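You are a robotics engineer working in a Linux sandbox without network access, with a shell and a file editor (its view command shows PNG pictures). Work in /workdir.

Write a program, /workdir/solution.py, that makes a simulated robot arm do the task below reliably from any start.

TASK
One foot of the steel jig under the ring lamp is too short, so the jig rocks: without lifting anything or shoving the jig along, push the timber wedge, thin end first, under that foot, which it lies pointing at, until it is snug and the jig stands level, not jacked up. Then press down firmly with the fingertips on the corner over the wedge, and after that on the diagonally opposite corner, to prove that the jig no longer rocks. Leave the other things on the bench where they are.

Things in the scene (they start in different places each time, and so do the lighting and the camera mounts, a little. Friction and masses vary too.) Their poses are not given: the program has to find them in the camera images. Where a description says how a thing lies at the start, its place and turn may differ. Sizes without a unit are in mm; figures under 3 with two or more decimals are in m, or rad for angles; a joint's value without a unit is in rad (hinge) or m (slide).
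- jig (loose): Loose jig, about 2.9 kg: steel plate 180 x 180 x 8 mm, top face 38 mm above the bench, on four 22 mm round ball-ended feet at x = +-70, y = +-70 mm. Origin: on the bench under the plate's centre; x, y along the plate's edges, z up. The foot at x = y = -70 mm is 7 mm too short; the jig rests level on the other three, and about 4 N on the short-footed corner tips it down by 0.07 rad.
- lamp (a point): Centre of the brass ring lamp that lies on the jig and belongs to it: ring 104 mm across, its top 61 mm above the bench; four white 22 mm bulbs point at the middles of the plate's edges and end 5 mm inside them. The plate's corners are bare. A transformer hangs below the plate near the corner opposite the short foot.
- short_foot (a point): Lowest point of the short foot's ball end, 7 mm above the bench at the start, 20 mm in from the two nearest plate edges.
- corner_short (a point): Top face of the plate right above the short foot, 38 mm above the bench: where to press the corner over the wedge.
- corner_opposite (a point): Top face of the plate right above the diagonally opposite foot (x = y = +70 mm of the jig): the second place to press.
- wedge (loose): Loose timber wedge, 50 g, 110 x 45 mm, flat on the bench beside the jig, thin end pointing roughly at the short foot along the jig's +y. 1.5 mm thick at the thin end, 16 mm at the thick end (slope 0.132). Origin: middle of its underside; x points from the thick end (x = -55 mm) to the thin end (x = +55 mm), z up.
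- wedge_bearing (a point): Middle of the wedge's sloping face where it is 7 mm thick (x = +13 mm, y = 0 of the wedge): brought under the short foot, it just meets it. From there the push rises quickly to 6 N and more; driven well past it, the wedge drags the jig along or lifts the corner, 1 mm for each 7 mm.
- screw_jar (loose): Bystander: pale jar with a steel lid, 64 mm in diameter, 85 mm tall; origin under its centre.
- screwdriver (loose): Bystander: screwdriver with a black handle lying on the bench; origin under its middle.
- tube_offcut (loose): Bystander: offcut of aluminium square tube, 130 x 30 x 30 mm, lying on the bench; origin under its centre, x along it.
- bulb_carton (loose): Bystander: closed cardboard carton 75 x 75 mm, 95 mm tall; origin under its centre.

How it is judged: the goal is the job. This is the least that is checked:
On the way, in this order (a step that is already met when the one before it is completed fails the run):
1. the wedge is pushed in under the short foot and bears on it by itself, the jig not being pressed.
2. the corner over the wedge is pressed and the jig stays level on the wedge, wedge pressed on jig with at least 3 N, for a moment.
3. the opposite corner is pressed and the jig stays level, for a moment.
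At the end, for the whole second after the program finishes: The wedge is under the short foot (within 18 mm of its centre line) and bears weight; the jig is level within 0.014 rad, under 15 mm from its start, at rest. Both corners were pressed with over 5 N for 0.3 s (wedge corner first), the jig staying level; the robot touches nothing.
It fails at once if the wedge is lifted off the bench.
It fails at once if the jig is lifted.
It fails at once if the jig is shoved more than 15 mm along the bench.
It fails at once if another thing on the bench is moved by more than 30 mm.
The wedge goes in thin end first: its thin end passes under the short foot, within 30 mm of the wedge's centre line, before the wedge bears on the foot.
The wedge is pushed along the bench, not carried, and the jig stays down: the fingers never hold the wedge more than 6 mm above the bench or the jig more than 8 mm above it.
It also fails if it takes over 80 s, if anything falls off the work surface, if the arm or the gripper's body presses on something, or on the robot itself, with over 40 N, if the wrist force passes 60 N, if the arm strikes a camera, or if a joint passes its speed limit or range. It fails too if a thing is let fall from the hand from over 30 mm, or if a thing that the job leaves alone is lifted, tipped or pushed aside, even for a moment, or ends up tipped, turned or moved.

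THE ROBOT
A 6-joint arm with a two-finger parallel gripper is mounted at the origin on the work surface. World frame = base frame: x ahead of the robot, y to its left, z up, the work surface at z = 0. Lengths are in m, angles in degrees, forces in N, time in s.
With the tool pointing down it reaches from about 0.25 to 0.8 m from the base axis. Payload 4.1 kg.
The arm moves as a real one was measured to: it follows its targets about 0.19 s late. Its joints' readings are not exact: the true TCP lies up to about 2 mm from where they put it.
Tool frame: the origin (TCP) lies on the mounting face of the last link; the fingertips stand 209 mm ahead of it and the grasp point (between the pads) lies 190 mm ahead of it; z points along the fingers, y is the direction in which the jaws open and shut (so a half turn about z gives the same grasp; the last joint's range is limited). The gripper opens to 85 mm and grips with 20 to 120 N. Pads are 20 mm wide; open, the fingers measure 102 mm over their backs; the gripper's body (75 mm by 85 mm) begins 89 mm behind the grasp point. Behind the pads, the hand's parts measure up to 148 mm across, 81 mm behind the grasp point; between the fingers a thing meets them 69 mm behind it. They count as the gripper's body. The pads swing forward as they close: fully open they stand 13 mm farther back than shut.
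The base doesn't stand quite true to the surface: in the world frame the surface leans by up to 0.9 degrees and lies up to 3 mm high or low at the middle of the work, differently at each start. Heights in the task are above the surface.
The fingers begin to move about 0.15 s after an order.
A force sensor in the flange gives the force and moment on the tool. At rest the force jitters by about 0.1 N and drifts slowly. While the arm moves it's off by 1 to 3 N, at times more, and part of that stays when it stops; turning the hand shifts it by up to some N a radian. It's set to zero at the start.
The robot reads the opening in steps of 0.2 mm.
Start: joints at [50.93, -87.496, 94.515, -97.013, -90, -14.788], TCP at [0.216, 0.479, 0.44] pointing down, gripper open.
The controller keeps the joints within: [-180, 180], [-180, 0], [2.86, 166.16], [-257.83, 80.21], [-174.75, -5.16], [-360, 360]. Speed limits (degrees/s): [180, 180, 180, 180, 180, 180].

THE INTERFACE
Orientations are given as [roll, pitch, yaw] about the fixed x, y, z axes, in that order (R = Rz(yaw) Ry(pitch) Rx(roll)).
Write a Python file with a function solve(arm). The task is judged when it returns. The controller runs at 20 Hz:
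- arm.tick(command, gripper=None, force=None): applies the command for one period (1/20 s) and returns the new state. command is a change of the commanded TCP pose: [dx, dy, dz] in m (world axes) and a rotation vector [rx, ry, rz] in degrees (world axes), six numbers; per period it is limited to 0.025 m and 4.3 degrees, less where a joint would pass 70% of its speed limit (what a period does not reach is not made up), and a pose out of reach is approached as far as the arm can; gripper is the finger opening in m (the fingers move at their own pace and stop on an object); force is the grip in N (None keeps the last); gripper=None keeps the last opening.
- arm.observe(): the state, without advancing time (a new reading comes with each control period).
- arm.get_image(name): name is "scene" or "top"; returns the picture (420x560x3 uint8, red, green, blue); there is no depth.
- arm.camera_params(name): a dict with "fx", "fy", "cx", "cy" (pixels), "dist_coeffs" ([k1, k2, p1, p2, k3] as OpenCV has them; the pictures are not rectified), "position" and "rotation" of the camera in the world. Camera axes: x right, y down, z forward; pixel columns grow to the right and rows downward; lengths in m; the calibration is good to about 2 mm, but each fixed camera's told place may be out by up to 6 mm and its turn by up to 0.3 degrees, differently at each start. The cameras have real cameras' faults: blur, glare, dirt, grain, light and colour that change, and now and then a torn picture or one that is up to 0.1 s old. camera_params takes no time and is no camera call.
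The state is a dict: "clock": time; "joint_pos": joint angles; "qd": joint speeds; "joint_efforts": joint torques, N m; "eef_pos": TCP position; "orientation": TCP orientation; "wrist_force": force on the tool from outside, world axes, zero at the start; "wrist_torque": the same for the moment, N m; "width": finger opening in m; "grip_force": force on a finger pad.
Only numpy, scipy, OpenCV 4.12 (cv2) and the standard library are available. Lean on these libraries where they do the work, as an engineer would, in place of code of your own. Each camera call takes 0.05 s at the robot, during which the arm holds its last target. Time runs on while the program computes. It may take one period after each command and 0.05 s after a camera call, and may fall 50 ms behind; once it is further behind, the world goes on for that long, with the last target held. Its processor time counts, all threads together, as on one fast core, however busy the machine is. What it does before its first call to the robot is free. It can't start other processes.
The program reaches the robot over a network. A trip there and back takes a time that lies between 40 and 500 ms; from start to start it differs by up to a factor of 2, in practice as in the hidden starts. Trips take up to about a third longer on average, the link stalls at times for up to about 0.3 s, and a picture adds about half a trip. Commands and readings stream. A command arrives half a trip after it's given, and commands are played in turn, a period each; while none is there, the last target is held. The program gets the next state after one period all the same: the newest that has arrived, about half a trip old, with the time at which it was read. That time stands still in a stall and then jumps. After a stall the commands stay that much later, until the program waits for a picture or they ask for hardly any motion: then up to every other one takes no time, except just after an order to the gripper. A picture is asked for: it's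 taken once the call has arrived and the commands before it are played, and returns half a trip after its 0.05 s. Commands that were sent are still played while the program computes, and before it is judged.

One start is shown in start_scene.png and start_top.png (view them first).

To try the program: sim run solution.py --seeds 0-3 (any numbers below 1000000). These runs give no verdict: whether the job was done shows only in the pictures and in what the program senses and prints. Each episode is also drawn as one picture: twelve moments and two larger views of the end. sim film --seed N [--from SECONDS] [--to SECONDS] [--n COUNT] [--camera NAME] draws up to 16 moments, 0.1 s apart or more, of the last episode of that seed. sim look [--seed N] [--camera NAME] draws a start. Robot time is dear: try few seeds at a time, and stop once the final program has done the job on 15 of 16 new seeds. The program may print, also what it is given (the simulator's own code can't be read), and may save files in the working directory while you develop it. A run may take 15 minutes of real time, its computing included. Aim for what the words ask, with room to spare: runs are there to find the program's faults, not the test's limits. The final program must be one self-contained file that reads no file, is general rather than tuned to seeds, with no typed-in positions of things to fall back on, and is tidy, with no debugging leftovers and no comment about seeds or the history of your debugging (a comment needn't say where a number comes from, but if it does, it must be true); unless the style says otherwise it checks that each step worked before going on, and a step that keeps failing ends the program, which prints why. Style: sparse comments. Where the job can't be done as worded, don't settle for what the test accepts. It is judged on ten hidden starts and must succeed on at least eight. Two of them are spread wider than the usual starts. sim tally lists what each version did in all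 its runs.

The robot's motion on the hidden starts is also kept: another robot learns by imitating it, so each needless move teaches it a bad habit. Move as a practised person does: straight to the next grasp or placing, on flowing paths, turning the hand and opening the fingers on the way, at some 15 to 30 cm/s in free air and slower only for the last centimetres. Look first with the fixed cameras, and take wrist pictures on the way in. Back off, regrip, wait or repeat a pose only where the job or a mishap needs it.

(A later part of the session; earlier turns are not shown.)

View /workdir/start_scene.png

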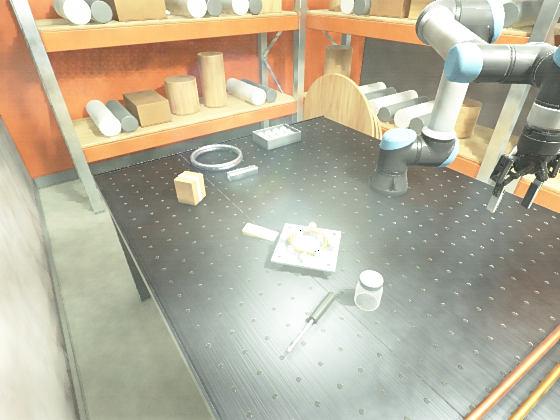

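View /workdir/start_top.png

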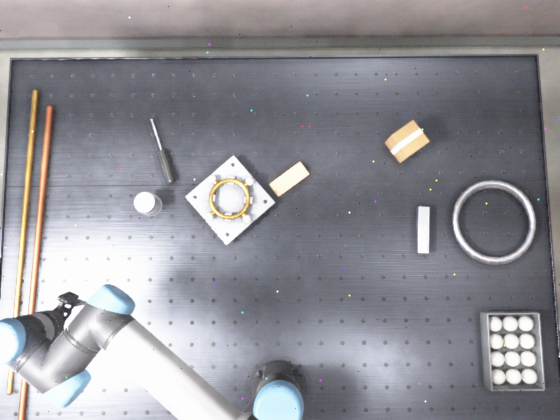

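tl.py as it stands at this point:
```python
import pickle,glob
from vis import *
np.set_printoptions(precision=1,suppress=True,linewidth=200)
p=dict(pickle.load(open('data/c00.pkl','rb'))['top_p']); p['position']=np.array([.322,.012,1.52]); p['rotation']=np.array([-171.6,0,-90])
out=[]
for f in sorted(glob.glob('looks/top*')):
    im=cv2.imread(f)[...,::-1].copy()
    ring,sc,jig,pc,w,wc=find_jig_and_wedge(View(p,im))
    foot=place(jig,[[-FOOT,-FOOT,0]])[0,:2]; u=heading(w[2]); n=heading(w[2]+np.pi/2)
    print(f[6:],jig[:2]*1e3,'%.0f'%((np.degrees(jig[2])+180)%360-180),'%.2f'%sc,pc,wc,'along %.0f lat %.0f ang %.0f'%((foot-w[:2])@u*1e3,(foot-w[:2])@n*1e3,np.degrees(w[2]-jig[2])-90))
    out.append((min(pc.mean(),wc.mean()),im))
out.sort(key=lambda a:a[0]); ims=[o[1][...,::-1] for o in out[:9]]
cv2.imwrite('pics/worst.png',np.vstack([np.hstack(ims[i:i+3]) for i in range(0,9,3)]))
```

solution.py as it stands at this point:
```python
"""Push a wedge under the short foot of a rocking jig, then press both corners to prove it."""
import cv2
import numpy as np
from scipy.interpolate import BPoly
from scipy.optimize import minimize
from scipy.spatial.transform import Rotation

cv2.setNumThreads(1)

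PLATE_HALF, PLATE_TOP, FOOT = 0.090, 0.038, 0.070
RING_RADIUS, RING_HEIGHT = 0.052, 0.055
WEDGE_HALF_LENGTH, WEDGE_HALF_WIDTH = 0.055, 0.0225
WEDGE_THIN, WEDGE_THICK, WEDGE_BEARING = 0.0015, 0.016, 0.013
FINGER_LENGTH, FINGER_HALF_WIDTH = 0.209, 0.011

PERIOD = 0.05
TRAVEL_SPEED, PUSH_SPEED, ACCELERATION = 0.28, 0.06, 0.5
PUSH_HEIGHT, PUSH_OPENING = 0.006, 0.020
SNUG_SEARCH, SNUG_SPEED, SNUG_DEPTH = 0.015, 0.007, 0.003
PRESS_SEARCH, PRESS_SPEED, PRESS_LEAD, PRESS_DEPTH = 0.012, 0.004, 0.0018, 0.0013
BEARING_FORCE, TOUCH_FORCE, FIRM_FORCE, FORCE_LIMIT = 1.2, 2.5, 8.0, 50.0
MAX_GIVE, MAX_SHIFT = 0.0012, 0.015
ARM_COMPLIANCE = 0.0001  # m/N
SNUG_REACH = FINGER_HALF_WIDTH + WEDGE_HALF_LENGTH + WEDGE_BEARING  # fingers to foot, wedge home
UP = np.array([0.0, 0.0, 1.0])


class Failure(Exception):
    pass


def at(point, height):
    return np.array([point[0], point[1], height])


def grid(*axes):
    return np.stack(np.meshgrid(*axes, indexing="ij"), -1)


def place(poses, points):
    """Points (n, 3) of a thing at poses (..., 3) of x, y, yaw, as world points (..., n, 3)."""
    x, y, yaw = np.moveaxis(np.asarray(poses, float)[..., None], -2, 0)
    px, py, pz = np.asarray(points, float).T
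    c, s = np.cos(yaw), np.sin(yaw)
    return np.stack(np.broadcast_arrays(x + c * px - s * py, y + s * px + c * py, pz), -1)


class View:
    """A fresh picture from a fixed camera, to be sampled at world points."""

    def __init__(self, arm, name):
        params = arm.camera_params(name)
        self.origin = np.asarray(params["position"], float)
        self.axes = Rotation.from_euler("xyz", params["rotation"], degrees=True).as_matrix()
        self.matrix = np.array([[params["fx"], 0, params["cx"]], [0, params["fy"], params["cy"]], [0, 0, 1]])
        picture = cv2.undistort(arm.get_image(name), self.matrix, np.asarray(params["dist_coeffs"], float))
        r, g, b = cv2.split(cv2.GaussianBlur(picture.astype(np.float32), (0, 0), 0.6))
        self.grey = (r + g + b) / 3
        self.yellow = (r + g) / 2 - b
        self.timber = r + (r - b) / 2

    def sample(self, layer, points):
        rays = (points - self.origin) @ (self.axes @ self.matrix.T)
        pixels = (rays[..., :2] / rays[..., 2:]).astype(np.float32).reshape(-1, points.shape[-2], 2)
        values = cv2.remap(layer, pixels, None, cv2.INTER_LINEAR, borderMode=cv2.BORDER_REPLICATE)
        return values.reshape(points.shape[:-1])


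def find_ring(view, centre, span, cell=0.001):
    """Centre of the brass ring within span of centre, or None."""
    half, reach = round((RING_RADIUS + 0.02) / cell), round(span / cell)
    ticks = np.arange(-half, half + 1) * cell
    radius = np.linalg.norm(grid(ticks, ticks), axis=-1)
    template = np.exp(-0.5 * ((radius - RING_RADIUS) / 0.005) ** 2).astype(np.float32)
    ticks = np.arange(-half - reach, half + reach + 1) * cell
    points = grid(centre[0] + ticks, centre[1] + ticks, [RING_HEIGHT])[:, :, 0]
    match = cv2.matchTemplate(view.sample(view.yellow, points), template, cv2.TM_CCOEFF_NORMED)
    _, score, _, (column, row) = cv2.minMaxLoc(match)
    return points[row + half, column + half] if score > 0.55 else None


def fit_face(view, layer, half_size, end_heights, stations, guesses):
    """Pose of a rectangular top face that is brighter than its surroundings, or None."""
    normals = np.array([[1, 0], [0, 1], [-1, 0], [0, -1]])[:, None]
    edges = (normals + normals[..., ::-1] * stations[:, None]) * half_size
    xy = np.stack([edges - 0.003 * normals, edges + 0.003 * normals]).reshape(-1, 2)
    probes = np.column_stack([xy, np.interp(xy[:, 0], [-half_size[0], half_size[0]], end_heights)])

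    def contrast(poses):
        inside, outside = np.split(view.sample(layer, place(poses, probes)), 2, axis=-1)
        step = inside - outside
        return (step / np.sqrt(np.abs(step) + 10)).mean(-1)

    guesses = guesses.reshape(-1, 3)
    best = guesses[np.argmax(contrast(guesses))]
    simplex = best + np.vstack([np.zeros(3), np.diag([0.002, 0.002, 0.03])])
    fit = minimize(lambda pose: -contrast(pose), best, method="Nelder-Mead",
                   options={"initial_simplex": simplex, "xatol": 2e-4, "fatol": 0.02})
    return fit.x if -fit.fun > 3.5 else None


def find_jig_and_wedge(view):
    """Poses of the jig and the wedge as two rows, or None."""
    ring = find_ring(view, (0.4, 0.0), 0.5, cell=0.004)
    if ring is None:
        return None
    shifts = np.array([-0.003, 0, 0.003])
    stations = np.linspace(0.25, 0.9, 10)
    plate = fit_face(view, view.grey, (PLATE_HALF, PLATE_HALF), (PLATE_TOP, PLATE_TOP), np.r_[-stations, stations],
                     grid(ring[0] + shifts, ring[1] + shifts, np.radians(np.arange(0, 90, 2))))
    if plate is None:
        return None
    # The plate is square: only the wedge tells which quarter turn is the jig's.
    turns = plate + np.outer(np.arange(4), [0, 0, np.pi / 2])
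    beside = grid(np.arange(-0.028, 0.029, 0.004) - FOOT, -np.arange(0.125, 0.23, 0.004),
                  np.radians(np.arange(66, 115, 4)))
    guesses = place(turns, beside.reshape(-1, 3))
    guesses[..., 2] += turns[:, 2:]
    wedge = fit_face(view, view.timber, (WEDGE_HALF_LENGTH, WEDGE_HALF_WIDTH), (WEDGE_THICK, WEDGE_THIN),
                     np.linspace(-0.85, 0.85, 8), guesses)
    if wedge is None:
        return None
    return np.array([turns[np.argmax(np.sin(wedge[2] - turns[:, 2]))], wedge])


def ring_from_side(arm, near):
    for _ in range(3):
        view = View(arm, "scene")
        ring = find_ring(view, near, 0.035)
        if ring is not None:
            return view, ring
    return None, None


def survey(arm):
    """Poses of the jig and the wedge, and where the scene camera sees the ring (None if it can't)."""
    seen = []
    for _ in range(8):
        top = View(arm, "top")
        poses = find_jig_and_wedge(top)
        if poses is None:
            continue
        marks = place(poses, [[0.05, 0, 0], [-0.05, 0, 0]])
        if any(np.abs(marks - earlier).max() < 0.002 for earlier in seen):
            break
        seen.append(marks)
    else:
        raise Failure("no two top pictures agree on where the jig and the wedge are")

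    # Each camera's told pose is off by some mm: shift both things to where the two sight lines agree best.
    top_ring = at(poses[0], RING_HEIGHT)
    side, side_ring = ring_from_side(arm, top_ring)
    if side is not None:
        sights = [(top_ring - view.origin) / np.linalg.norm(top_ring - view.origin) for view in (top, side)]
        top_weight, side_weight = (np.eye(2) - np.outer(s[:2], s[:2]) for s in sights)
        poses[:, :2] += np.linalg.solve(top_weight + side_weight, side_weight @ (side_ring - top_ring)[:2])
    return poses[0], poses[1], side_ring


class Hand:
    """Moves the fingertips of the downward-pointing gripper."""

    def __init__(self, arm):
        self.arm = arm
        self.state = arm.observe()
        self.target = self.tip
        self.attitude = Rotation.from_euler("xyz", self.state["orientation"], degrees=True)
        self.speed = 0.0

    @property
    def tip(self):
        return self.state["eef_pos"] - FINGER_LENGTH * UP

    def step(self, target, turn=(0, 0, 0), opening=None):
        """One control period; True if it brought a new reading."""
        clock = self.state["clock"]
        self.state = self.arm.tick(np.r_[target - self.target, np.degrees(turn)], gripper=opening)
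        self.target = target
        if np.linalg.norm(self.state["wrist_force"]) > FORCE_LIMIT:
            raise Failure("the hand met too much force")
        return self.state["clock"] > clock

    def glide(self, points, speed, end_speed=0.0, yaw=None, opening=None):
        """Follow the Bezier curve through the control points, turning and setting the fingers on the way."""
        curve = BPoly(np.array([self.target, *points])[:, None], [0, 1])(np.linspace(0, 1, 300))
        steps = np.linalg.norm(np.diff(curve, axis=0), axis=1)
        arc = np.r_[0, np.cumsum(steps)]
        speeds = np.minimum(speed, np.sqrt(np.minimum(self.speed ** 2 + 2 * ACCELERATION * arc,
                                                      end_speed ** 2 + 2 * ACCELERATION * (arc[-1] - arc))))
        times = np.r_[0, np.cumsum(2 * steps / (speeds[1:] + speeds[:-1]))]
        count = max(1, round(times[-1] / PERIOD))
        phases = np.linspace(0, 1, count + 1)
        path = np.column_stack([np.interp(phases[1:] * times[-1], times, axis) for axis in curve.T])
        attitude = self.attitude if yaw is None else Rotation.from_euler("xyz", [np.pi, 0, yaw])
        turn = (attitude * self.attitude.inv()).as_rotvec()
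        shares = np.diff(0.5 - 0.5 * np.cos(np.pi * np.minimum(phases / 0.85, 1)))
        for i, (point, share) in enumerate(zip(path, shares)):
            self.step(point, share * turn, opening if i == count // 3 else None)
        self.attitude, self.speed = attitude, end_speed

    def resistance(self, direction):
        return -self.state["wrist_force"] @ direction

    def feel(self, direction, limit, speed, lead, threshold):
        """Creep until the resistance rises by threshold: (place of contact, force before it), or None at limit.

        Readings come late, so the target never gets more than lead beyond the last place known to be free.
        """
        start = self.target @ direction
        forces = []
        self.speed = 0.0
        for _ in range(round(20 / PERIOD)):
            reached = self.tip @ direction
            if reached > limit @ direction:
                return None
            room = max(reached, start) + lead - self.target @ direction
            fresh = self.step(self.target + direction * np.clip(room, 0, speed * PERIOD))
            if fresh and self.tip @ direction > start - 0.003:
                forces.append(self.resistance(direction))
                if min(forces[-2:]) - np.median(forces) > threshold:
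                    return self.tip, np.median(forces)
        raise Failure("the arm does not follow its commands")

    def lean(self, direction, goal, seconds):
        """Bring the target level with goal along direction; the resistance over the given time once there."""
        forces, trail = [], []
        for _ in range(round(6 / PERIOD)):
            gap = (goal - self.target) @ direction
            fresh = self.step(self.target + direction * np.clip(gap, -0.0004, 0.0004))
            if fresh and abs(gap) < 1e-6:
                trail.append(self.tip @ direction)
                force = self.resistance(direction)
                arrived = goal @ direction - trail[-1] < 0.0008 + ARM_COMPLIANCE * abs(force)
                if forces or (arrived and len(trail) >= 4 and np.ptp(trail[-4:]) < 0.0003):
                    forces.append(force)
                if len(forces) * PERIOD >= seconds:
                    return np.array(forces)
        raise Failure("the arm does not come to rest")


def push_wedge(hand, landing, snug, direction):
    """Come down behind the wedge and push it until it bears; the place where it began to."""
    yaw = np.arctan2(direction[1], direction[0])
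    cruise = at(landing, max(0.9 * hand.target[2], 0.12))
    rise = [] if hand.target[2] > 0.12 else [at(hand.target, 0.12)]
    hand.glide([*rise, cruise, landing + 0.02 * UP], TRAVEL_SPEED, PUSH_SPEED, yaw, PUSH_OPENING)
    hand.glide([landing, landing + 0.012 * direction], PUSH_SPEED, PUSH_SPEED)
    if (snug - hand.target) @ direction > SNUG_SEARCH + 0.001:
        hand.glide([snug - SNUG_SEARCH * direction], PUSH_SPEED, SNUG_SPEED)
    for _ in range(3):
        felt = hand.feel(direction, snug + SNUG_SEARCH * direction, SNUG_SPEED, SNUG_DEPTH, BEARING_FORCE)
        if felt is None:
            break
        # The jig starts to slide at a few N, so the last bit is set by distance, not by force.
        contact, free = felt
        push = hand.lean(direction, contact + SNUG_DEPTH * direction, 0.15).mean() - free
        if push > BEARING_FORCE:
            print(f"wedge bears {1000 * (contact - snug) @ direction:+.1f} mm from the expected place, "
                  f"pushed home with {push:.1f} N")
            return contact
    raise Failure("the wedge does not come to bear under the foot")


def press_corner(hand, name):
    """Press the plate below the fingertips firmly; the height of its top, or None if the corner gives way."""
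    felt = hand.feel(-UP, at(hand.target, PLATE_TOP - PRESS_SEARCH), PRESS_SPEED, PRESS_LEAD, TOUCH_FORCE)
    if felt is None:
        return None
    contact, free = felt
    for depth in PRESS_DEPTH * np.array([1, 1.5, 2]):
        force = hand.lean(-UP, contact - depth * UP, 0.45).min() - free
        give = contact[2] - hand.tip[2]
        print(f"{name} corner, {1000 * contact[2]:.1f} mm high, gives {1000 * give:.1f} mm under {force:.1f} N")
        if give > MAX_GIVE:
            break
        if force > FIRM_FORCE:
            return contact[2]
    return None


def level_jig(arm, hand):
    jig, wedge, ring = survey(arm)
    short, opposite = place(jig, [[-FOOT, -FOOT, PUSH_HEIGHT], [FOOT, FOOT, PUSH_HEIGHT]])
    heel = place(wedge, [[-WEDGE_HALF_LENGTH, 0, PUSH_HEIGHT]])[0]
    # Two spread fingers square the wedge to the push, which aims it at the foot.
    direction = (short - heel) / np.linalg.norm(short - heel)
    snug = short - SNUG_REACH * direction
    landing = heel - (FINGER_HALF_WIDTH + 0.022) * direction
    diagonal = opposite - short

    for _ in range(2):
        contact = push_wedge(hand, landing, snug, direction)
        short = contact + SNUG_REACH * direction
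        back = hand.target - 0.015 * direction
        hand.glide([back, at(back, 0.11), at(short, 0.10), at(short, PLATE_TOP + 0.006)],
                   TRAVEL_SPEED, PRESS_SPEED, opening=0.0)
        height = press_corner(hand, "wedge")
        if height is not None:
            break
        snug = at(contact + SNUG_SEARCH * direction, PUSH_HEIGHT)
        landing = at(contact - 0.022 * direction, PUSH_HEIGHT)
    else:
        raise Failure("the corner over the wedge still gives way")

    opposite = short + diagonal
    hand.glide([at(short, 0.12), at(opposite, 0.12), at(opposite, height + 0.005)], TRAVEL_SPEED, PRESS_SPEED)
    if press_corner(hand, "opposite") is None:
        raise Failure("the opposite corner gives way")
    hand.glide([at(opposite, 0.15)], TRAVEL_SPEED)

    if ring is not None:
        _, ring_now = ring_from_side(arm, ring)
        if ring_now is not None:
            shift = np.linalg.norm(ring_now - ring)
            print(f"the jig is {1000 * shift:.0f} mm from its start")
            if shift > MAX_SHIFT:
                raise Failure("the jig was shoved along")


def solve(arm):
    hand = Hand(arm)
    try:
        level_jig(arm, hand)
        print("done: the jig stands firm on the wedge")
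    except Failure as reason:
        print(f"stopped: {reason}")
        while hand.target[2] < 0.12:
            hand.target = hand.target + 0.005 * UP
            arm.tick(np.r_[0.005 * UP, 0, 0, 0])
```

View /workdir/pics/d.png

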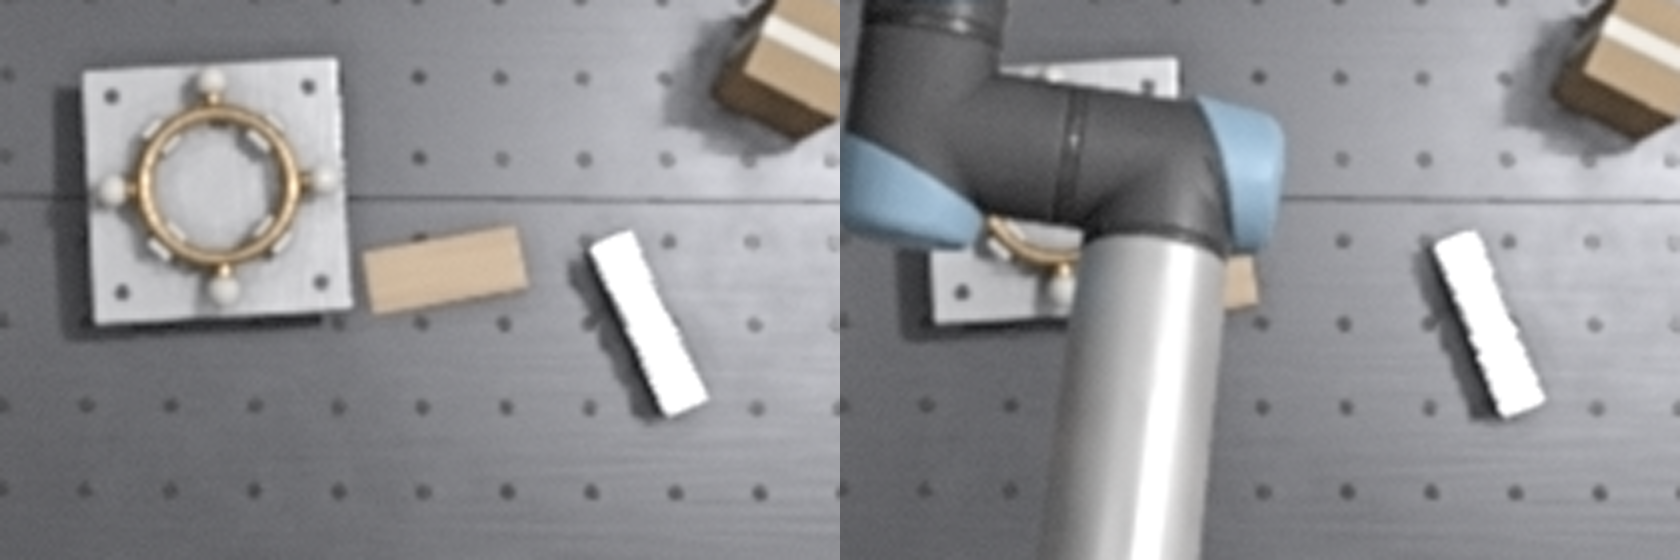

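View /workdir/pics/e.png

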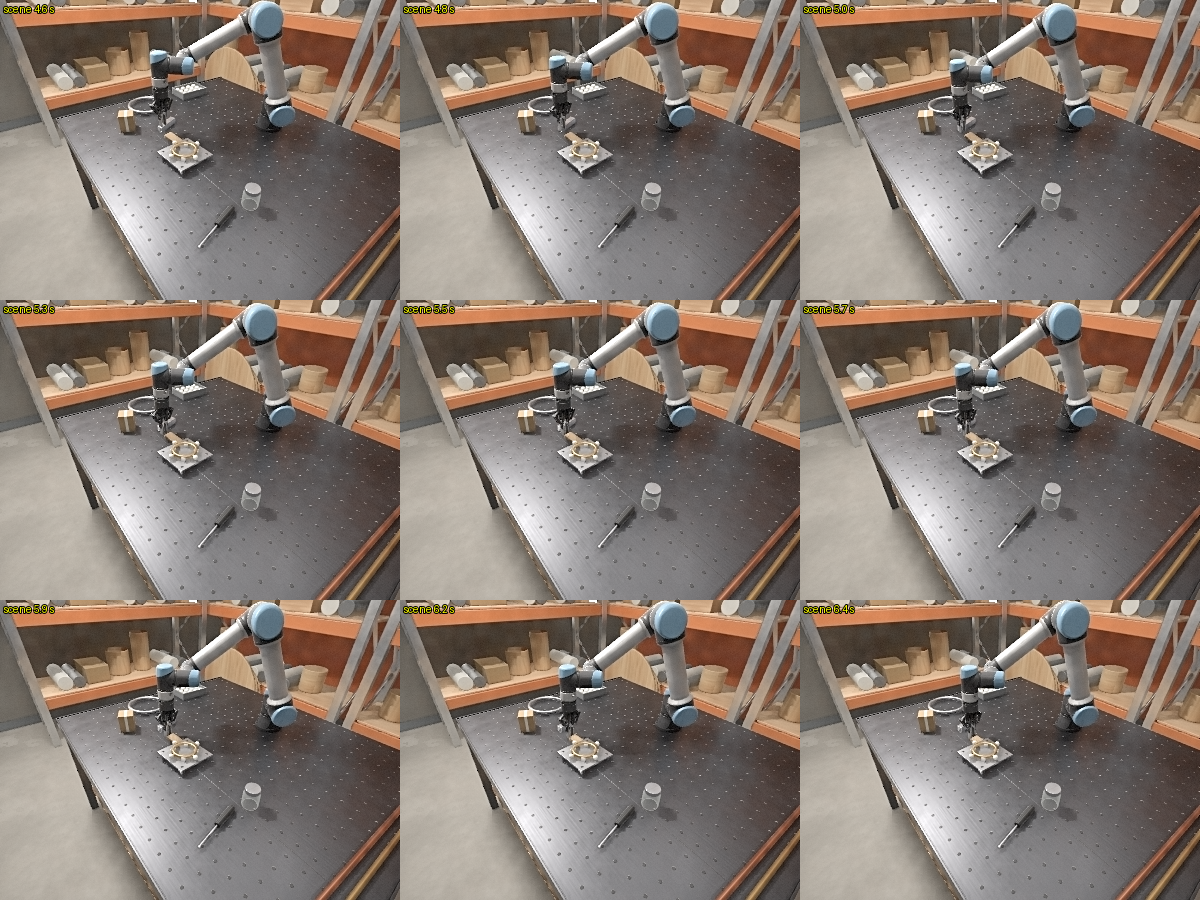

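```bash
cd /workdir; cat > tg.py <<'E'
import pickle,glob
from solution import *
p=dict(pickle.load(open('data/c00.pkl','rb'))['top_p']); p['position']=np.array([.322,.012,1.52]); p['rotation']=np.array([-171.6,0,-90])
class A:
    def __init__(s,im): s.im=im
    def camera_params(s,n): return p
    def get_image(s,n): return s.im
L=[(f[10:13],cv2.imread(f)) for f in sorted(glob.glob('looks/top*'))]+[(f[3:7],cv2.resize(cv2.imread(f)[:,:600],(560,420),interpolation=cv2.INTER_AREA)) for f in sorted(glob.glob('ff/*'))]
o=[]
for k,im in L:
    v=View(A(im[...,::-1].copy()),'top'); w=find_jig_and_wedge(v)[1]
    g=grid(np.arange(-.075,.075,.001),-.055-np.arange(-.02,.13,.001),[0.])[:,:,0][...,[1,0,2]]
    P=place(w,g.reshape(-1,3)).reshape(g.shape)
    c=np.dstack([v.sample(im[...,i].astype('f4'),P) for i in range(3)]).astype('u1').copy()
    cv2.rectangle(c,(29,55),(51,95),(0,255,0)); cv2.line(c,(70,0),(70,149),(0,0,255)); cv2.putText(c,k,(2,12),0,.4,(0,255,255)); o.append(c)
cv2.imwrite('pics/d.png',np.vstack([np.hstack(o[i:i+12]) for i in range(0,96,12)]))
E
python3 tg.py
```

View /workdir/pics/d.png

```text
Traceback (most recent call last):
  File "/workdir/tg.py", line 11, in <module>
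    v=View(A(im[...,::-1].copy()),'top'); w=find_jig_and_wedge(v)[1]
                                            ~~~~~~~~~~~~~~~~~~~~~^^^
TypeError: 'NoneType' object is not subscriptable
```

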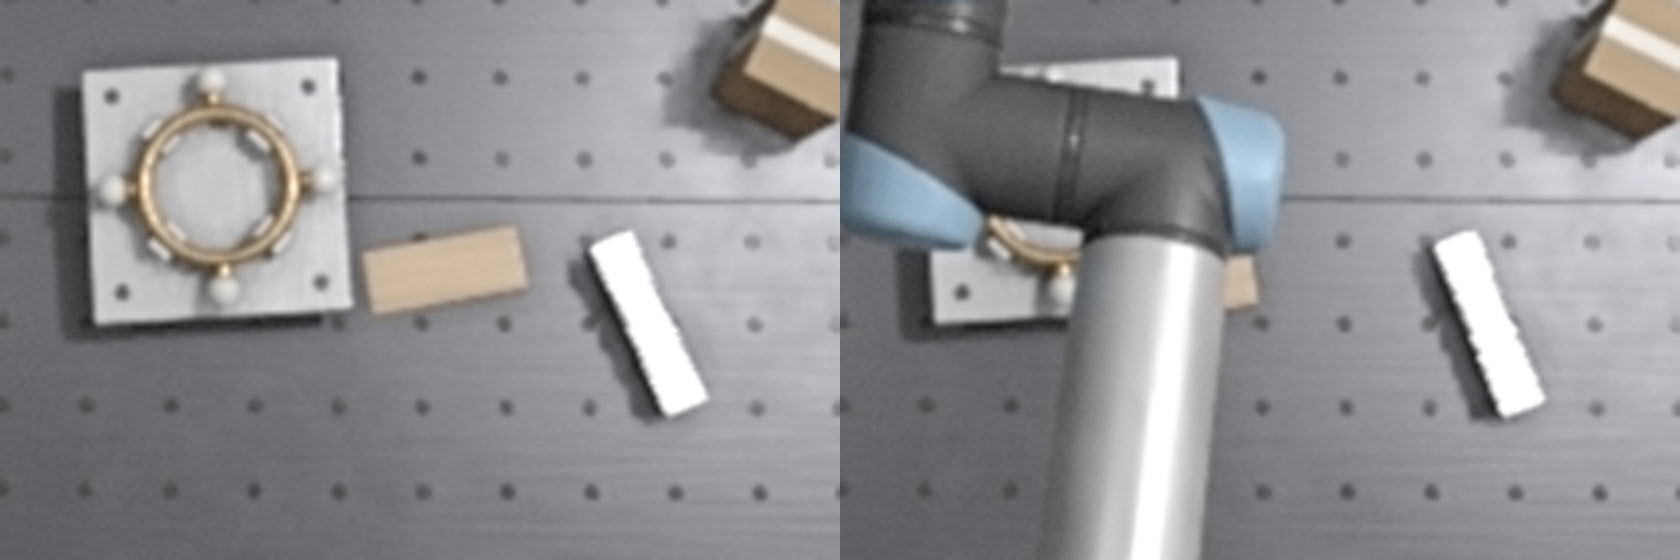

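```bash
cd /workdir; python3 - <<'E'
s=open('tg.py').read()
s=s.replace("w=find_jig_and_wedge(v)[1]","w=find_jig_and_wedge(v)\n    if w is None: print('no fit',k); o.append(np.zeros((150,150,3),'u1')); continue\n    w=w[1]").replace("o.append(c)","o.append(c[:150,:150])")
open('tg.py','w').write(s)
E
python3 tg.py
```

View /workdir/pics/d.png

```text
no fit 2000
no fit 2004
no fit 2005
no fit 2007
no fit 2008
no fit 2010
no fit 2012
no fit 2014
no fit 2015
```

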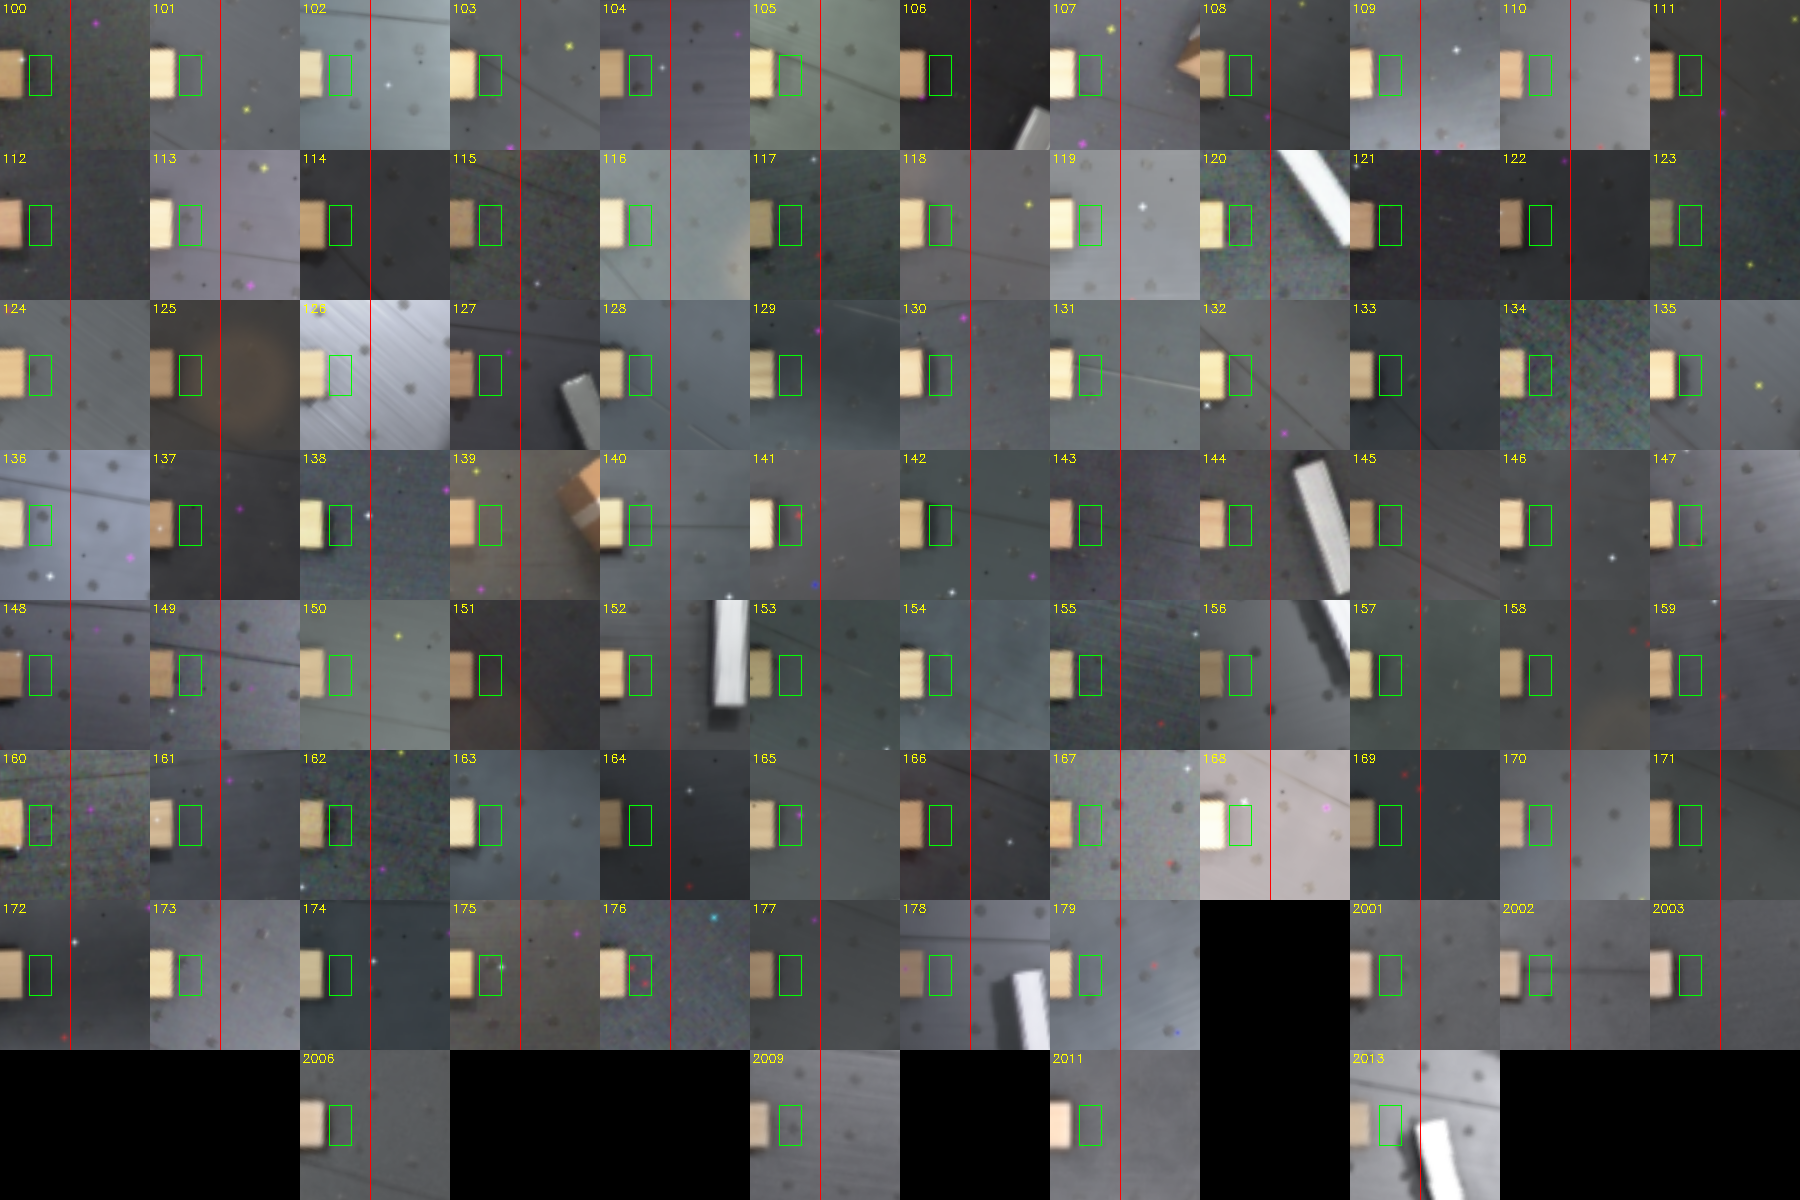

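```bash
cd /workdir; python3 - <<'E'
s=open('solution.py').read()
def r(a,b):
    global s
    assert s.count(a)==1,a
    s=s.replace(a,b)
r("PUSH_HEIGHT, PUSH_OPENING = 0.006, 0.020","PUSH_HEIGHT, PUSH_OPENING = 0.006, 0.020\nLANDING_GAP = 0.010  # more than the cameras' error, but small: other things may lie close behind the wedge")
r("(FINGER_HALF_WIDTH + 0.022)","(FINGER_HALF_WIDTH + LANDING_GAP)")
r("landing + 0.012 * direction","landing + LANDING_GAP * direction")
r("contact - 0.022 * direction","contact - 2 * LANDING_GAP * direction")
open('solution.py','w').write(s)
E
sim run solution.py --seeds 2013; sim tally | tail -1
for s in $(seq 1000 1007) 2013; do f=$(sim film --seed $s --n 2 --camera top| grep -o '/workdir/pics/[^ ]*png'); cp $f ff/$s.png; done
python3 -c "
import cv2,numpy as np
o=[]
for s in [*range(1000,1008),2013]:
    im=cv2.imread('ff/%d.png'%s).astype(int); d=np.clip(128+3*(im[:,600:]-im[:,:600]),0,255).astype('u1')[80:330,90:540].copy()
    cv2.putText(d,str(s),(5,15),0,.5,(0,0,255)); o.append(d)
cv2.imwrite('pics/d.png',np.vstack([np.hstack(o[i:i+3]) for i in range(0,9,3)]))"
```

View /workdir/pics/d.png

```text
seed 2013: ran (20.73 s, 0.17 s of it while the program computed)
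  peaks (forces smoothed over 0.04 s; joint_speed as a share of its limit): {'wrist_N': 19.83, 'joint_speed': 0.33}
  printed:
    wedge bears +5.6 mm from the expected place, pushed home with 3.2 N
    wedge corner, 39.6 mm high, gives 0.3 mm under 18.4 N
    opposite corner, 37.6 mm high, gives 0.1 mm under 14.8 N
    the jig is 1 mm from its start
    done: the jig stands firm on the wedge
seed 2013 drawn, picture: /workdir/pics/film_46_2013.png
1 run
version 9, solution.py as it stands: 1 runs, on seeds 2013; peak wrist force 20 N, highest fall 0 mm, largest shift of a thing to be left alone 0 mm
```

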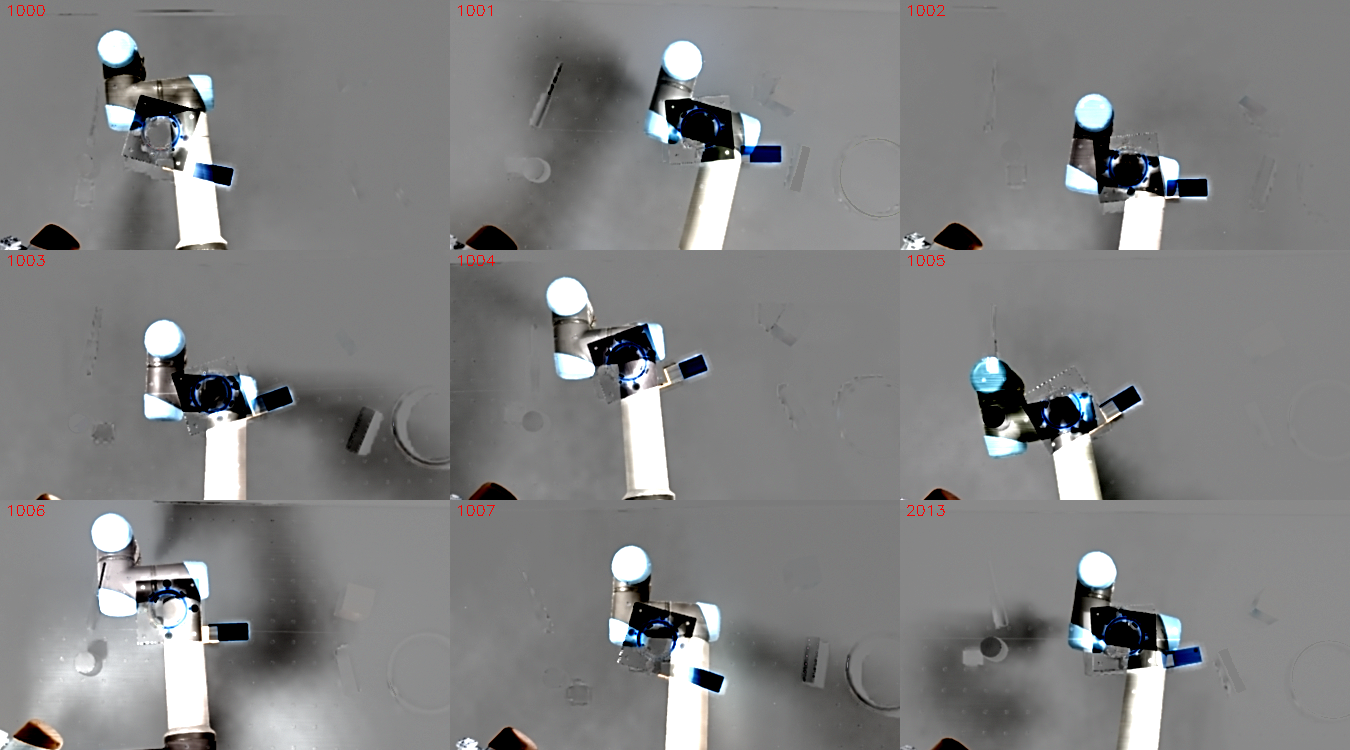

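```bash
cd /workdir; (sim run solution.py --seeds 3000-3007; sim run solution.py --seeds 3008-3015) | grep -v drawn | cut -c1-130 | sed 's/peaks (.*limit)://'; sim tally | tail -1
```

```text
seed 3000: ran (20.83 s, 0.08 s of it while the program computed)
   {'wrist_N': 21.88, 'joint_speed': 0.35}
  printed:
    wedge bears -3.6 mm from the expected place, pushed home with 2.9 N
    wedge corner, 36.4 mm high, gives 0.3 mm under 18.3 N
    opposite corner, 37.6 mm high, gives 0.3 mm under 13.4 N
    the jig is 0 mm from its start
    done: the jig stands firm on the wedge
seed 3001: ran (19.75 s, 0.08 s of it while the program computed)
   {'wrist_N': 25.94, 'joint_speed': 0.37}
  printed:
    wedge bears +2.3 mm from the expected place, pushed home with 3.6 N
    wedge corner, 39.3 mm high, gives 0.4 mm under 19.5 N
    opposite corner, 41.8 mm high, gives 0.3 mm under 16.7 N
    the jig is 0 mm from its start
    done: the jig stands firm on the wedge
seed 3002: ran (19.3 s, 0.08 s of it while the program computed)
   {'wrist_N': 19.58, 'joint_speed': 0.32}
  printed:
    wedge bears -2.1 mm from the expected place, pushed home with 3.6 N
    wedge corner, 37.5 mm high, gives 0.3 mm under 17.3 N
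    opposite corner, 38.9 mm high, gives 0.2 mm under 12.9 N
    the jig is 0 mm from its start
    done: the jig stands firm on the wedge
seed 3003: ran (18.96 s, 0.18 s of it while the program computed)
   {'wrist_N': 23.76, 'joint_speed': 0.29}
  printed:
    wedge bears -2.7 mm from the expected place, pushed home with 3.7 N
    wedge corner, 37.8 mm high, gives 0.3 mm under 21.4 N
    opposite corner, 37.0 mm high, gives 0.3 mm under 12.8 N
    the jig is 1 mm from its start
    done: the jig stands firm on the wedge
seed 3004: ran (18.87 s, 0.07 s of it while the program computed)
   {'wrist_N': 22.0, 'joint_speed': 0.39}
  printed:
    wedge bears -3.4 mm from the expected place, pushed home with 3.6 N
    wedge corner, 39.1 mm high, gives 0.3 mm under 18.8 N
    opposite corner, 38.8 mm high, gives 0.2 mm under 15.1 N
    the jig is 0 mm from its start
    done: the jig stands firm on the wedge
seed 3005: ran (19.82 s, 0.15 s of it while the program computed)
   {'wrist_N': 18.17, 'joint_speed': 0.33}
  printed:
    wedge bears +5.7 mm from the expected place, pushed home with 3.4 N
    wedge corner, 39.6 mm high, gives 0.3 mm under 16.0 N
    opposite corner, 40.7 mm high, gives 0.2 mm under 12.3 N
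    the jig is 1 mm from its start
    done: the jig stands firm on the wedge
seed 3006: ran (21.17 s, 0.12 s of it while the program computed)
   {'wrist_N': 26.38, 'joint_speed': 0.28}
  printed:
    wedge bears +2.0 mm from the expected place, pushed home with 3.9 N
    wedge corner, 37.5 mm high, gives 0.3 mm under 23.0 N
    opposite corner, 39.2 mm high, gives 0.2 mm under 14.1 N
    the jig is 0 mm from its start
    done: the jig stands firm on the wedge
seed 3007: ran (20.83 s, 0.05 s of it while the program computed)
   {'wrist_N': 20.87, 'joint_speed': 0.38}
  printed:
    wedge bears -0.4 mm from the expected place, pushed home with 2.7 N
    wedge corner, 37.2 mm high, gives 0.3 mm under 17.7 N
    opposite corner, 35.2 mm high, gives 0.2 mm under 14.8 N
    the jig is 0 mm from its start
    done: the jig stands firm on the wedge
8 run
seed 3008: ran (19.37 s, 0.09 s of it while the program computed)
   {'wrist_N': 24.14, 'joint_speed': 0.32}
  printed:
    wedge bears +0.1 mm from the expected place, pushed home with 3.6 N
    wedge corner, 37.6 mm high, gives 0.4 mm under 20.6 N
    opposite corner, 36.7 mm high, gives 0.2 mm under 13.8 N
    the jig is 0 mm from its start
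    done: the jig stands firm on the wedge
seed 3009: ran (19.92 s, 0.1 s of it while the program computed)
   {'wrist_N': 19.48, 'joint_speed': 0.32}
  printed:
    wedge bears +3.0 mm from the expected place, pushed home with 3.6 N
    wedge corner, 37.1 mm high, gives 0.3 mm under 17.0 N
    opposite corner, 36.8 mm high, gives 0.2 mm under 11.4 N
    the jig is 0 mm from its start
    done: the jig stands firm on the wedge
seed 3010: ran (19.95 s, 0.09 s of it while the program computed)
   {'wrist_N': 21.77, 'joint_speed': 0.3}
  printed:
    wedge bears -4.4 mm from the expected place, pushed home with 3.4 N
    wedge corner, 37.9 mm high, gives 0.3 mm under 19.2 N
    opposite corner, 36.4 mm high, gives 0.3 mm under 13.2 N
    the jig is 1 mm from its start
    done: the jig stands firm on the wedge
seed 3011: ran (21.58 s, 0.07 s of it while the program computed)
   {'wrist_N': 23.82, 'joint_speed': 0.36}
  printed:
    wedge bears +0.2 mm from the expected place, pushed home with 3.0 N
    wedge corner, 39.2 mm high, gives 0.3 mm under 20.7 N
    opposite corner, 39.1 mm high, gives 0.3 mm under 16.5 N
    the jig is 3 mm from its start
    done: the jig stands firm on the wedge
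seed 3012: ran (19.31 s, 0.05 s of it while the program computed)
   {'wrist_N': 26.39, 'joint_speed': 0.34}
  printed:
    wedge bears -0.4 mm from the expected place, pushed home with 3.3 N
    wedge corner, 39.7 mm high, gives 0.4 mm under 23.9 N
    opposite corner, 37.9 mm high, gives 0.3 mm under 17.3 N
    the jig is 1 mm from its start
    done: the jig stands firm on the wedge
seed 3013: ran (21.15 s, 0.08 s of it while the program computed)
   {'wrist_N': 21.85, 'joint_speed': 0.29}
  printed:
    wedge bears -3.2 mm from the expected place, pushed home with 3.2 N
    wedge corner, 37.9 mm high, gives 0.3 mm under 17.6 N
    opposite corner, 36.1 mm high, gives 0.2 mm under 11.9 N
    the jig is 0 mm from its start
    done: the jig stands firm on the wedge
seed 3014: ran (19.15 s, 0.07 s of it while the program computed)
   {'wrist_N': 22.1, 'joint_speed': 0.32}
  printed:
    wedge bears -8.1 mm from the expected place, pushed home with 3.2 N
    wedge corner, 37.4 mm high, gives 0.3 mm under 19.7 N
    opposite corner, 35.4 mm high, gives 0.2 mm under 14.9 N
    the jig is 1 mm from its start
    done: the jig stands firm on the wedge
seed 3015: ran (18.66 s, 0.09 s of it while the program computed)
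   {'wrist_N': 25.54, 'joint_speed': 0.33}
  printed:
    wedge bears -0.2 mm from the expected place, pushed home with 3.8 N
    wedge corner, 36.4 mm high, gives 0.4 mm under 23.0 N
    opposite corner, 37.5 mm high, gives 0.3 mm under 15.7 N
    the jig is 0 mm from its start
    done: the jig stands firm on the wedge
8 run
version 9, solution.py as it stands: 17 runs, on seeds 2013,3000-3015; peak wrist force 26 N, highest fall 0 mm, largest shift of a thing to be left alone 1 mm
```

```bash
cd /workdir; for s in $(seq 3000 3015); do f=$(sim film --seed $s --n 2 --camera top| grep -o '/workdir/pics/[^ ]*png'); cp $f ff/$s.png; done
python3 -c "
import cv2,numpy as np
o=[]
for s in range(3000,3016):
    im=cv2.imread('ff/%d.png'%s).astype(int); d=np.clip(128+3*(im[:,600:]-im[:,:600]),0,255).astype('u1')[80:330,90:540].copy()
    cv2.putText(d,str(s),(5,15),0,.5,(0,0,255)); o.append(d)
cv2.imwrite('pics/d.png',np.vstack([np.hstack(o[i:i+4]) for i in range(0,16,4)]))"; cp pics/film_*_3011.png pics/e.png; rm -f dev.py devf.py exp1.py cap.py
```

View /workdir/pics/d.png

View /workdir/pics/e.png

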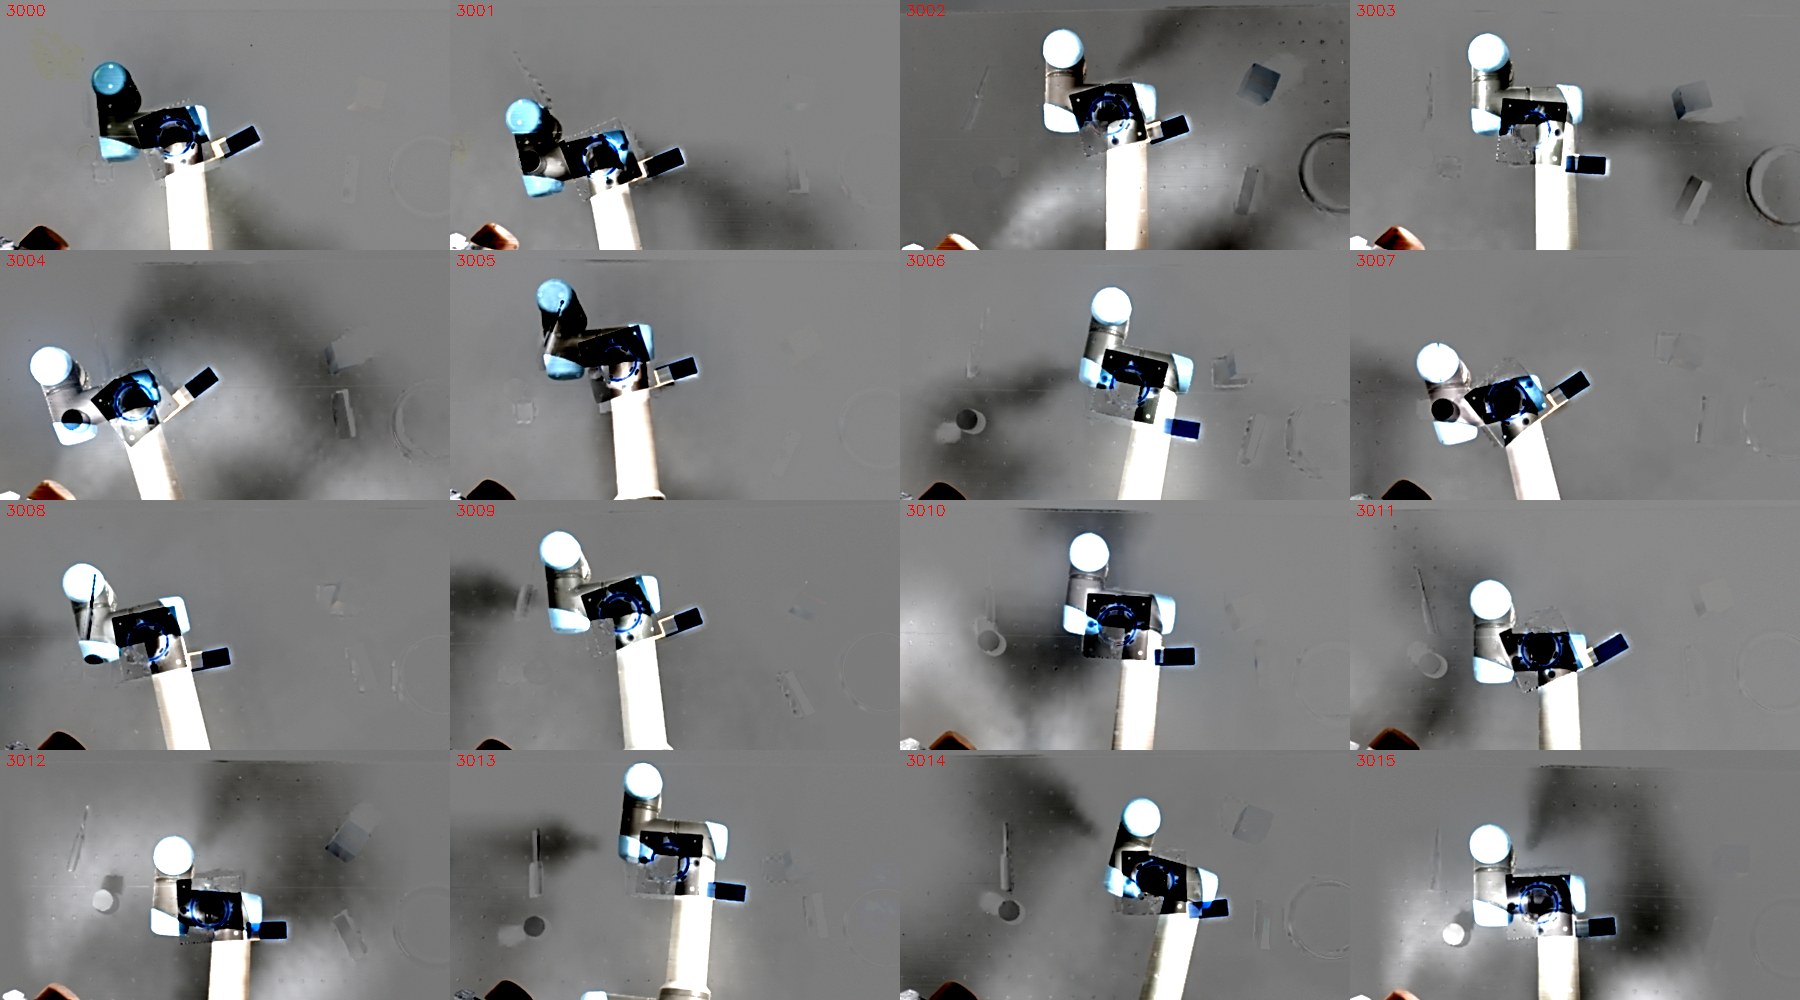

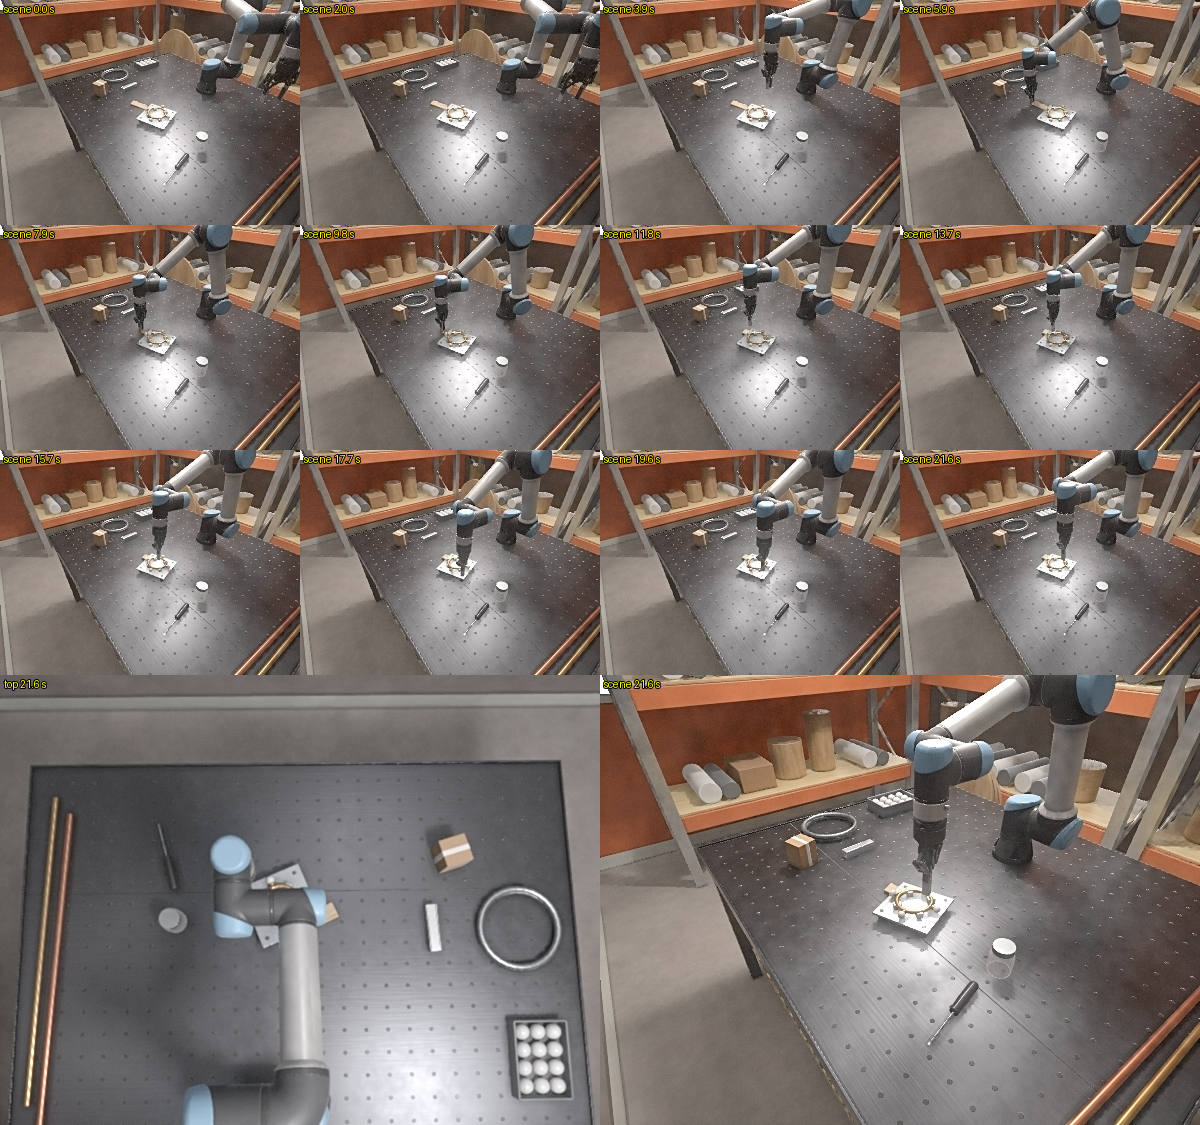

